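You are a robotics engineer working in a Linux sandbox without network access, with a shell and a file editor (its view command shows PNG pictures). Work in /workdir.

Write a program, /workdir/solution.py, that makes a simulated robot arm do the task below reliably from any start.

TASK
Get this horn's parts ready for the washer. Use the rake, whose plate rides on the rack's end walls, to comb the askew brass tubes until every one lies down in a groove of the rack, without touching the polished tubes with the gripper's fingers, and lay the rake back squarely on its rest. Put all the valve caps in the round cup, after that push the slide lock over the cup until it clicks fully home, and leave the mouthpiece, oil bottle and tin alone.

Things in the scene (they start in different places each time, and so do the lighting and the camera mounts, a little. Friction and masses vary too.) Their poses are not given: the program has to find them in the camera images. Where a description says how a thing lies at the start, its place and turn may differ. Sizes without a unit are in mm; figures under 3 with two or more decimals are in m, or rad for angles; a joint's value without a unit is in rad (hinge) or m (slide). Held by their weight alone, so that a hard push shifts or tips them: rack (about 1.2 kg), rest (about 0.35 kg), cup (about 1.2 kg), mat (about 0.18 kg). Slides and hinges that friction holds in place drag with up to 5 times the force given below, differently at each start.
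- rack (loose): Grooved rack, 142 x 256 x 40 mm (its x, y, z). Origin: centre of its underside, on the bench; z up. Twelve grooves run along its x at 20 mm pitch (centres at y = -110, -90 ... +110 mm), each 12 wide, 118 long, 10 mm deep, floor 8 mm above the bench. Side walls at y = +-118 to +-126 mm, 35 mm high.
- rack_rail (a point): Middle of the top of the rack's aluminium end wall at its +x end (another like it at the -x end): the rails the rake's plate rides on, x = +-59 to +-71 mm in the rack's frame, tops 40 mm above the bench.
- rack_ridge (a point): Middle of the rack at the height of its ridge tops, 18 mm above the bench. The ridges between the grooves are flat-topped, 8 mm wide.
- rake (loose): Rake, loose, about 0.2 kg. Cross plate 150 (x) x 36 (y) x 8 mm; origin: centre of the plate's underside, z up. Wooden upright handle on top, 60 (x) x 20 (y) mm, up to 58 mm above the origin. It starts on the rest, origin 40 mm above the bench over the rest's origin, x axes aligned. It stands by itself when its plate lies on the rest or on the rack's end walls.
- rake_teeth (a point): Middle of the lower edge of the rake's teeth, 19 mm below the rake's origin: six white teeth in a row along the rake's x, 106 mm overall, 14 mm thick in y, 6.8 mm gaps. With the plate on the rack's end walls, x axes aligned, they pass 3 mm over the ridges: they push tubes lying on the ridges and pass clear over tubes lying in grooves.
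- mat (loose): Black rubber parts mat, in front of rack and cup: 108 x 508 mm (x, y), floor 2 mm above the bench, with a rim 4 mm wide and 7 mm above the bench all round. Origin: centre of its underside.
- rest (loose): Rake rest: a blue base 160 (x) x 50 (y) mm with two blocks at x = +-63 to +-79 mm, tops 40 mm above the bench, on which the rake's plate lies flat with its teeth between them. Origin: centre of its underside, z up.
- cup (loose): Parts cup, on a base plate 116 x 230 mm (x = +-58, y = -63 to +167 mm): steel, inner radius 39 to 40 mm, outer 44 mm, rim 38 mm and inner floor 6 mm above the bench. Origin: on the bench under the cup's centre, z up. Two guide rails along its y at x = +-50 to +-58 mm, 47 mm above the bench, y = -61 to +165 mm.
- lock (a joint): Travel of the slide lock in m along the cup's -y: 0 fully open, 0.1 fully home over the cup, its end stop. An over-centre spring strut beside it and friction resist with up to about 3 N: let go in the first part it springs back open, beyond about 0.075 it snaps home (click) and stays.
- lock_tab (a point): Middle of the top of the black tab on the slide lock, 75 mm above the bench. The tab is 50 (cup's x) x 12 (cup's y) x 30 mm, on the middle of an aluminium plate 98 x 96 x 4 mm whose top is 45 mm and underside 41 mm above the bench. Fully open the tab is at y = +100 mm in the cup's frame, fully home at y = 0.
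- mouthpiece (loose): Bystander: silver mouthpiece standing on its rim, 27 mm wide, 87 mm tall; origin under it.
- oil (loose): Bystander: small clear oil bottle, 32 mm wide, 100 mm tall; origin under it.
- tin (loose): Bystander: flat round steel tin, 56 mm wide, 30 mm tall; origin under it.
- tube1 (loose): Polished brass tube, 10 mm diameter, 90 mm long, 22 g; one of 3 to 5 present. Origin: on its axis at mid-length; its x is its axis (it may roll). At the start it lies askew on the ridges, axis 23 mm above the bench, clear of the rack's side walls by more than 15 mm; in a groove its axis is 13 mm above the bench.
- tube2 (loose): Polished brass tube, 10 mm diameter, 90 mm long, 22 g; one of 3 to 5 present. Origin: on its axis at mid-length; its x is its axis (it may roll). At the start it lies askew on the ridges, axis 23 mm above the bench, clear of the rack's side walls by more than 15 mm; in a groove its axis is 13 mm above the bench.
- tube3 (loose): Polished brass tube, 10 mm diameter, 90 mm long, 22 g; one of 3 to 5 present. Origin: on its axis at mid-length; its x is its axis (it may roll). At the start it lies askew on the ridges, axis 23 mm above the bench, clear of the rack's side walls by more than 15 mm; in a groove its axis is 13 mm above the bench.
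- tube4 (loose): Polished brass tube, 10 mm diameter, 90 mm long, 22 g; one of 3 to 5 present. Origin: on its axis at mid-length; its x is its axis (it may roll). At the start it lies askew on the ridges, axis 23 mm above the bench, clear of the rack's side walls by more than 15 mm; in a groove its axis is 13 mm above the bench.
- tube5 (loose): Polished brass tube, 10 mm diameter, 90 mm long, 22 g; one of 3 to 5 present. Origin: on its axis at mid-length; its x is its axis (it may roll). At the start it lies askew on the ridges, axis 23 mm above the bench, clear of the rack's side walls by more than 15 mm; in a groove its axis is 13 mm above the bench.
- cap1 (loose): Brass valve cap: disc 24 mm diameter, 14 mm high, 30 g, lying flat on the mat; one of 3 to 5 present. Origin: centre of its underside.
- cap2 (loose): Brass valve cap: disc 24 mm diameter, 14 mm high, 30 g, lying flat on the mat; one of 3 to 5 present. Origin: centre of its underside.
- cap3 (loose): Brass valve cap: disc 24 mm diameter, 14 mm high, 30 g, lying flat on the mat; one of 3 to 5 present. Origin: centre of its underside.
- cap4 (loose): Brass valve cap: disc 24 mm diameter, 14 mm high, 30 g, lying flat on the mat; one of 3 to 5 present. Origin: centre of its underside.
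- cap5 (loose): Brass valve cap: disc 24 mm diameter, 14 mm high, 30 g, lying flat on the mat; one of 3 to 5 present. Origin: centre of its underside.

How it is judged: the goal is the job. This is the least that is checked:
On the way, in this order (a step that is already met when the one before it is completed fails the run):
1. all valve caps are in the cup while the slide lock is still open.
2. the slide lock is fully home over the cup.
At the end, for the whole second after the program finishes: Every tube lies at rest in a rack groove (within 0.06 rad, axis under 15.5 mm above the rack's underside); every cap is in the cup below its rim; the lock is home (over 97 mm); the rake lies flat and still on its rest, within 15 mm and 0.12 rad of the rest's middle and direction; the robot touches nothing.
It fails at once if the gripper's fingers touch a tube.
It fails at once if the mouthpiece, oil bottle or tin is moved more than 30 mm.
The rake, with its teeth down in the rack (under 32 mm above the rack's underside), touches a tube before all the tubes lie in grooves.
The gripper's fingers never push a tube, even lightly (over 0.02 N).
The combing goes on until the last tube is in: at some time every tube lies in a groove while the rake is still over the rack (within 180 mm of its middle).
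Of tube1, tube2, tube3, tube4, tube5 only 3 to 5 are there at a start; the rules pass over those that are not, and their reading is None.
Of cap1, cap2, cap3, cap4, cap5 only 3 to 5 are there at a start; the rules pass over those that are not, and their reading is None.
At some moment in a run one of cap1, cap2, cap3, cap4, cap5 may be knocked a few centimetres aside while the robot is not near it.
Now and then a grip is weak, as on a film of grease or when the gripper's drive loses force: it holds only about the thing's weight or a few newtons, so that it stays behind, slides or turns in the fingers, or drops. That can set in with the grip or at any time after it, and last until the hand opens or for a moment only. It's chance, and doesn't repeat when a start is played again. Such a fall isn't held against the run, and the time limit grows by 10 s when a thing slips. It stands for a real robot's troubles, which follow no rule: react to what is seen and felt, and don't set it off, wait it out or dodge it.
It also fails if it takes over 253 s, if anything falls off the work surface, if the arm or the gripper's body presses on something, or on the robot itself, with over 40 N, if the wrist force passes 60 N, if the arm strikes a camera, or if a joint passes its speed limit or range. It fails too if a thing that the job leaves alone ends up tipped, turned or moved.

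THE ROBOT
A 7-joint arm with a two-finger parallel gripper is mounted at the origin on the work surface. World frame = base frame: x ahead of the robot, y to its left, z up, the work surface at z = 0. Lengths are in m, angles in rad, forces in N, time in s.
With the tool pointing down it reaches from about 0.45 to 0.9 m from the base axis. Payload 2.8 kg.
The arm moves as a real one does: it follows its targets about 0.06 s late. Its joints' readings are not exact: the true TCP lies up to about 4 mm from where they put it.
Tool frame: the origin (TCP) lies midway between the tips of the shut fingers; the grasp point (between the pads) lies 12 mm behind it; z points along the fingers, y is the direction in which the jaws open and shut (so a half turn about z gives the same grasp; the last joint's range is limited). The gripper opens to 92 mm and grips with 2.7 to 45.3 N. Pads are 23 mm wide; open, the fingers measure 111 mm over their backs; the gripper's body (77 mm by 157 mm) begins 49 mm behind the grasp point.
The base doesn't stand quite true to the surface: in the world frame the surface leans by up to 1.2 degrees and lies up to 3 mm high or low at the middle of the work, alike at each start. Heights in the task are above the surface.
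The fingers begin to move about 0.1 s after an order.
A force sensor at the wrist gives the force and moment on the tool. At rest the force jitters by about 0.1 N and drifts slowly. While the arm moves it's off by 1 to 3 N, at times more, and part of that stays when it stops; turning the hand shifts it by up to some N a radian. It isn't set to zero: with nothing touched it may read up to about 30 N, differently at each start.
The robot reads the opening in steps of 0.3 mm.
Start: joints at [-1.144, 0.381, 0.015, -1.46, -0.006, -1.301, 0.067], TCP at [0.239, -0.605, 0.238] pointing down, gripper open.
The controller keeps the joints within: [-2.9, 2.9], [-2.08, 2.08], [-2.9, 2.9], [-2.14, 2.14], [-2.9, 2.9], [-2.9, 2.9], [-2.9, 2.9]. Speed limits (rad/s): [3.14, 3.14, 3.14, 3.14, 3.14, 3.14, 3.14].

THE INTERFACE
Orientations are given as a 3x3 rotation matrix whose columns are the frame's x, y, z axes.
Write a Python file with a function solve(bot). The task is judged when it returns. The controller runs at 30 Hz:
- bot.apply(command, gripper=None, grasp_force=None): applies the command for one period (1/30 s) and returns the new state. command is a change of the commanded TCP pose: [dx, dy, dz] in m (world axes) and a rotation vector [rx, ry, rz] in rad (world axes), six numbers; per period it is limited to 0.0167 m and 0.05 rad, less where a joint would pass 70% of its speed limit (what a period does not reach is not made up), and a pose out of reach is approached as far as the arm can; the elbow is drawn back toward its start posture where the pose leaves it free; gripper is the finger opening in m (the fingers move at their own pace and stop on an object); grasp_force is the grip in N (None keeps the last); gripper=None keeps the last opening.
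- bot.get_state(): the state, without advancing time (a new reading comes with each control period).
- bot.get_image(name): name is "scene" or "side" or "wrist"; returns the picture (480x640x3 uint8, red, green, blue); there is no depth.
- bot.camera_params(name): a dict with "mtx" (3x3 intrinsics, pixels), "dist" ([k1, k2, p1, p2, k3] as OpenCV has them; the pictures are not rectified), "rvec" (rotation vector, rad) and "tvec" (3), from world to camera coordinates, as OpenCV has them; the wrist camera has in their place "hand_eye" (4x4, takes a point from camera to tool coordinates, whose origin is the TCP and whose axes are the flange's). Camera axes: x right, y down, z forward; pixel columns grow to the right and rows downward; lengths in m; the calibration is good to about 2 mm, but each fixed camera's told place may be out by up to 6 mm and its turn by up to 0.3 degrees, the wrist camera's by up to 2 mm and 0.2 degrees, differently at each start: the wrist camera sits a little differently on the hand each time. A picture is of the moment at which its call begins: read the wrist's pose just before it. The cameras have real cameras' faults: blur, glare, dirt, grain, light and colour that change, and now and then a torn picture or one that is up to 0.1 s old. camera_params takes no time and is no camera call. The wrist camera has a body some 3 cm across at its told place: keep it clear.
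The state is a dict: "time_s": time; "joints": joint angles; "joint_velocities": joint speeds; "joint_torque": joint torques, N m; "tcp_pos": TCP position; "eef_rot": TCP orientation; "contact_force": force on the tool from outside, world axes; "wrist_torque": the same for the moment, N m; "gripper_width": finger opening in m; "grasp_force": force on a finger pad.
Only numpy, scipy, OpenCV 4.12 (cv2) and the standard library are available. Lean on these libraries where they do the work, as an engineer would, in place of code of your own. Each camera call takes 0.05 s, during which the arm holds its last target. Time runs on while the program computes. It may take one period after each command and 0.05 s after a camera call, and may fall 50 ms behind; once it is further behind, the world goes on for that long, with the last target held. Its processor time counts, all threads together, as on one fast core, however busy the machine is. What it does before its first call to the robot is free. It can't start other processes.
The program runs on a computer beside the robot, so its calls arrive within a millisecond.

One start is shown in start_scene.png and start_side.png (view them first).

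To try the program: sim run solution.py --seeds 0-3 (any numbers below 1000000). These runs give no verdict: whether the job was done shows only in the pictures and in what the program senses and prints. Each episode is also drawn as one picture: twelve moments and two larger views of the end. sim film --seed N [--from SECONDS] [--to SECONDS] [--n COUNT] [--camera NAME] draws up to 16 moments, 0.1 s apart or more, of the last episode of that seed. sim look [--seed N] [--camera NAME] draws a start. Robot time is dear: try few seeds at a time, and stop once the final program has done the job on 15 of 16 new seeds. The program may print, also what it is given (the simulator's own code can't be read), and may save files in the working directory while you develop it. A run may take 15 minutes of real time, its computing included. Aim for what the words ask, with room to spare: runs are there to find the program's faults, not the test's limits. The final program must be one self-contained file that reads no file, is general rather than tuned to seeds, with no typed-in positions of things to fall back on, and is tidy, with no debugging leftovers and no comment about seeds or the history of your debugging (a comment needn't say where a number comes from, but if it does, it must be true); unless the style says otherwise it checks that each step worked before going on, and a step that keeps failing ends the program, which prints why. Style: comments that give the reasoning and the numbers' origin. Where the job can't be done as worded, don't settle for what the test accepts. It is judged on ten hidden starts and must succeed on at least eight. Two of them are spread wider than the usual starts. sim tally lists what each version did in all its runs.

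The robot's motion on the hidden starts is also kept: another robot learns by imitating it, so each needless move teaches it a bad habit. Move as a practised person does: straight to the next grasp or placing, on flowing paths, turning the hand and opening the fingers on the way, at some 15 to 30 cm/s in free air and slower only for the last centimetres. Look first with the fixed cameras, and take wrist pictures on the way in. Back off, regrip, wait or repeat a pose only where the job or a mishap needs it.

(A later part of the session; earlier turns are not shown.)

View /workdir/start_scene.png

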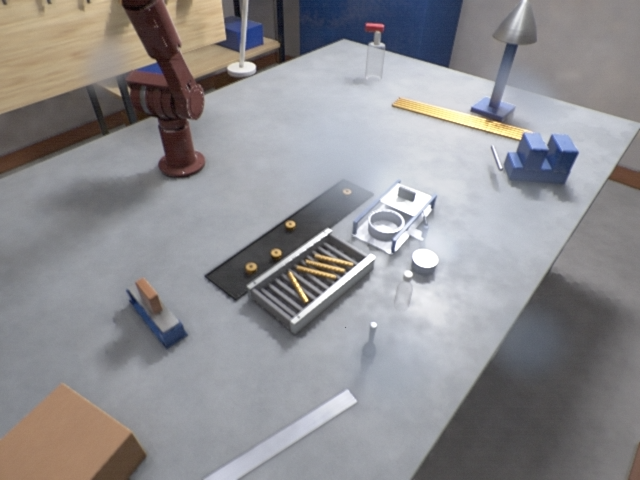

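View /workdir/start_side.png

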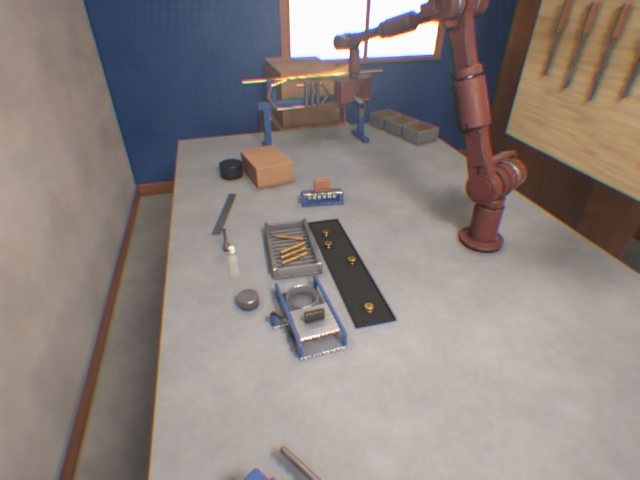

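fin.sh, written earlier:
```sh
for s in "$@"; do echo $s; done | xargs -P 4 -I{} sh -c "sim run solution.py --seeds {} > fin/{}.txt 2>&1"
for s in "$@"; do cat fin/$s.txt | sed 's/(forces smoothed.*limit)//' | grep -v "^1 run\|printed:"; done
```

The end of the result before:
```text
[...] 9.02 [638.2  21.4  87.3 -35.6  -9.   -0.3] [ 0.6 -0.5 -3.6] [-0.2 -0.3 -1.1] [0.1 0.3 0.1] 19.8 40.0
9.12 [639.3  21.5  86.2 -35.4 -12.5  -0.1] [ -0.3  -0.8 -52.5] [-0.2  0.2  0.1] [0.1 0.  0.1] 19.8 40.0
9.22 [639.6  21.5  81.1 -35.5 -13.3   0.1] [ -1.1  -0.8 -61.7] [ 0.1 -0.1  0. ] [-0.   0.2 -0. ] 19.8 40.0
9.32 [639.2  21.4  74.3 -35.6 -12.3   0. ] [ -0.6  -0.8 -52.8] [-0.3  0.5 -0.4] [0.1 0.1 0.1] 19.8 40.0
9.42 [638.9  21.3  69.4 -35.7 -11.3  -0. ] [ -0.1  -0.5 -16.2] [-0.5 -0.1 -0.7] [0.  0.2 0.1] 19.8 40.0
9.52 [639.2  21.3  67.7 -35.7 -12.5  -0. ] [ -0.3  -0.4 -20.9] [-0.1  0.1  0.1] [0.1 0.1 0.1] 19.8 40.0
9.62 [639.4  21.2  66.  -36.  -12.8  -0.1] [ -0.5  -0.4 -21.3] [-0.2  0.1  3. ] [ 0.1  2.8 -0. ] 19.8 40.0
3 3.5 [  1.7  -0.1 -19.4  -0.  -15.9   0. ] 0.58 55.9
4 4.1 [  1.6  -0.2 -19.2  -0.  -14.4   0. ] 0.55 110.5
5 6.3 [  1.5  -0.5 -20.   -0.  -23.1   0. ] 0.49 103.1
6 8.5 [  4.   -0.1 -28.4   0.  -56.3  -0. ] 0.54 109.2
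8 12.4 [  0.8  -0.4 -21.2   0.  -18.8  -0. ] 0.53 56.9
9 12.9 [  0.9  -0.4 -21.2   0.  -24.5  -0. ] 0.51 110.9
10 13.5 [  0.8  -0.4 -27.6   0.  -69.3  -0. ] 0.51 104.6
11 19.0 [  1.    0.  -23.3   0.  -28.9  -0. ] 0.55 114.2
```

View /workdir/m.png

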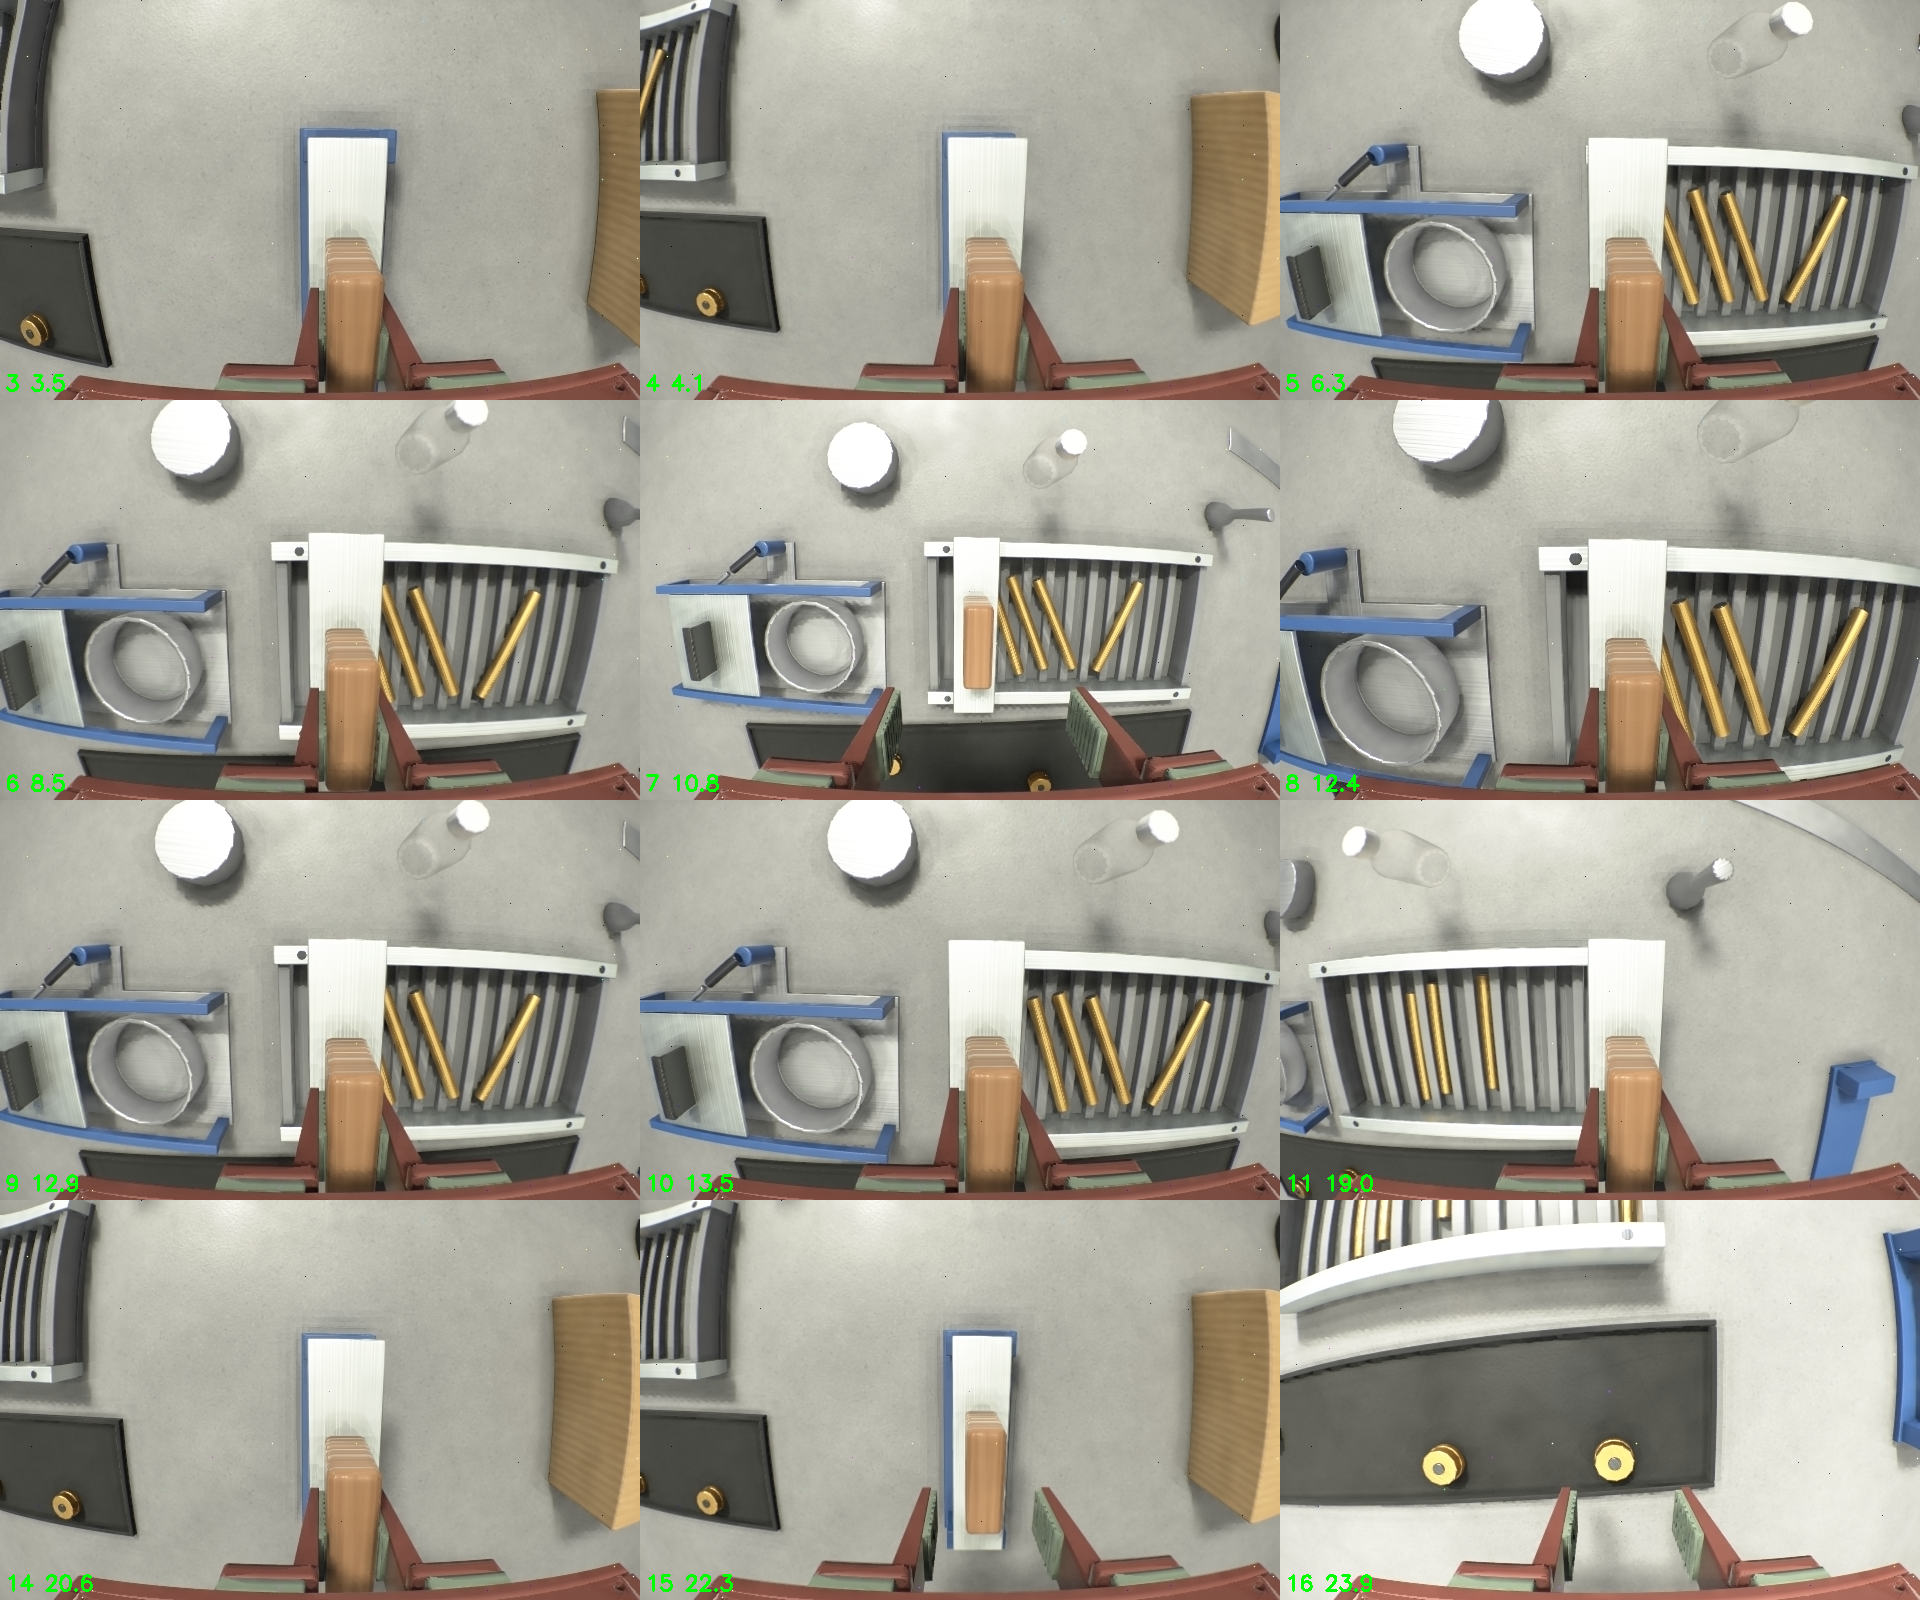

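```bash
cd /workdir && awk 'length>116{print FNR": "length}' solution.py; md5sum solution.py; sh fin.sh 300 301 302 303 304 305 306 307 | grep -v drawn
```

```text
93ec86742e8c75c49eb94cd2c240cb09  solution.py
seed 300: ran (45.63 s, 0.47 s of it while the program computed)
  peaks : {'wrist_N': 26.96, 'joint_speed': 0.24}
    Picking the rake up again: it stayed behind.
    Done: tubes in their grooves, rake on its rest, caps in the cup, lock home.
seed 301: ran (47.66 s, 0.34 s of it while the program computed)
  peaks : {'wrist_N': 26.92, 'joint_speed': 0.22}
    Done: tubes in their grooves, rake on its rest, caps in the cup, lock home.
seed 302: ran (42.26 s, 0.38 s of it while the program computed)
  peaks : {'wrist_N': 26.98, 'joint_speed': 0.28}
    Done: tubes in their grooves, rake on its rest, caps in the cup, lock home.
seed 303: ran (50.45 s, 0.27 s of it while the program computed)
  peaks : {'wrist_N': 27.08, 'joint_speed': 0.23}
    Done: tubes in their grooves, rake on its rest, caps in the cup, lock home.
seed 304: ran (49.7 s, 0.28 s of it while the program computed)
  peaks : {'wrist_N': 26.9, 'joint_speed': 0.23}
    A cap slipped from the fingers.
    Done: tubes in their grooves, rake on its rest, caps in the cup, lock home.
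seed 305: ran (36.95 s, 0.53 s of it while the program computed)
  peaks : {'wrist_N': 31.11, 'joint_speed': 0.21}
    Done: tubes in their grooves, rake on its rest, caps in the cup, lock home.
seed 306: ran (40.0 s, 0.28 s of it while the program computed)
  peaks : {'wrist_N': 31.87, 'joint_speed': 0.24}
    Done: tubes in their grooves, rake on its rest, caps in the cup, lock home.
seed 307: ran (41.18 s, 0.47 s of it while the program computed)
  peaks : {'wrist_N': 26.75, 'joint_speed': 0.22}
    Done: tubes in their grooves, rake on its rest, caps in the cup, lock home.
```

```bash
cd /workdir && sh fin.sh 308 309 310 311 312 313 314 315 | grep -v drawn; sim tally | tail -2; sim film --seed 300 --from 45.5 --to 45.6 --n 1 --camera scene; python3 -c "
import cv2,glob,os;f=max(glob.glob('pics/part*'),key=os.path.getmtime);print(f,cv2.imread(f).shape)"
```

```text
seed 308: ran (42.88 s, 0.27 s of it while the program computed)
  peaks : {'wrist_N': 28.04, 'joint_speed': 0.22}
    Done: tubes in their grooves, rake on its rest, caps in the cup, lock home.
seed 309: ran (37.31 s, 0.23 s of it while the program computed)
  peaks : {'wrist_N': 27.02, 'joint_speed': 0.26}
    Done: tubes in their grooves, rake on its rest, caps in the cup, lock home.
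seed 310: ran (47.04 s, 0.42 s of it while the program computed)
  peaks : {'wrist_N': 27.17, 'joint_speed': 0.25}
    Picking the rake up again: it is loose in the fingers.
    Done: tubes in their grooves, rake on its rest, caps in the cup, lock home.
seed 311: ran (45.3 s, 0.28 s of it while the program computed)
  peaks : {'wrist_N': 29.45, 'joint_speed': 0.21}
    Done: tubes in their grooves, rake on its rest, caps in the cup, lock home.
seed 312: ran (40.08 s, 0.3 s of it while the program computed)
  peaks : {'wrist_N': 28.34, 'joint_speed': 0.21}
    Done: tubes in their grooves, rake on its rest, caps in the cup, lock home.
seed 313: ran (38.5 s, 0.22 s of it while the program computed)
  peaks : {'wrist_N': 31.82, 'joint_speed': 0.24}
    Done: tubes in their grooves, rake on its rest, caps in the cup, lock home.
seed 314: ran (48.08 s, 0.32 s of it while the program computed)
  peaks : {'wrist_N': 27.15, 'joint_speed': 0.22}
    Done: tubes in their grooves, rake on its rest, caps in the cup, lock home.
seed 315: ran (32.93 s, 0.32 s of it while the program computed)
  peaks : {'wrist_N': 35.0, 'joint_speed': 0.22}
    Done: tubes in their grooves, rake on its rest, caps in the cup, lock home.
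version 33, dev.py: 2 runs, on seeds 108,200; peak wrist force 34 N, highest fall 20 mm, largest shift of a thing to be left alone 0 mm
version 34, solution.py as it stands: 16 runs, on seeds 300-315; peak wrist force 35 N, highest fall 20 mm, largest shift of a thing to be left alone 0 mm
picture: /workdir/pics/part_4_300.png
pics/part_4_300.png (450, 1200, 3)
```

```bash
cd /workdir && cat > ver.py <<'E'
import re,subprocess,cv2,numpy as np,sys
def film(s,t,cam):
    o=subprocess.run(f'sim film --seed {s} --from {t:.2f} --to {t+.05:.2f} --n 1 --camera {cam}',shell=True,capture_output=True,text=True).stdout
    return cv2.imread(re.search(r'(/\S+png)',o)[1])[:450,:600]
rows=[]
for s in range(300,316):
    x=open(f'fin/{s}.txt').read();T=float(re.search(r'ran \(([\d.]+)',x)[1]);F=cv2.imread(re.search(r'(/\S+png)',x)[1])
    a=film(s,T-4.3,'wrist')[60:320,220:600];b=F[675+60:675+320,170:600];c=cv2.resize(film(s,T-.1,'scene')[120:380,130:480],None,fx=1.6,fy=1.6,interpolation=cv2.INTER_CUBIC)
    r=np.hstack([cv2.resize(a,None,fx=1.6,fy=1.6),cv2.resize(b,None,fx=1.6,fy=1.6),c]);cv2.putText(r,str(s),(5,30),0,1,(0,255,0),2);rows.append(r)
for k in range(4):cv2.imwrite(f'v{k}.png',np.vstack(rows[4*k:4*k+4]))
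E
python3 ver.py
```

View /workdir/v0.png

View /workdir/v1.png

View /workdir/v2.png

View /workdir/v3.png

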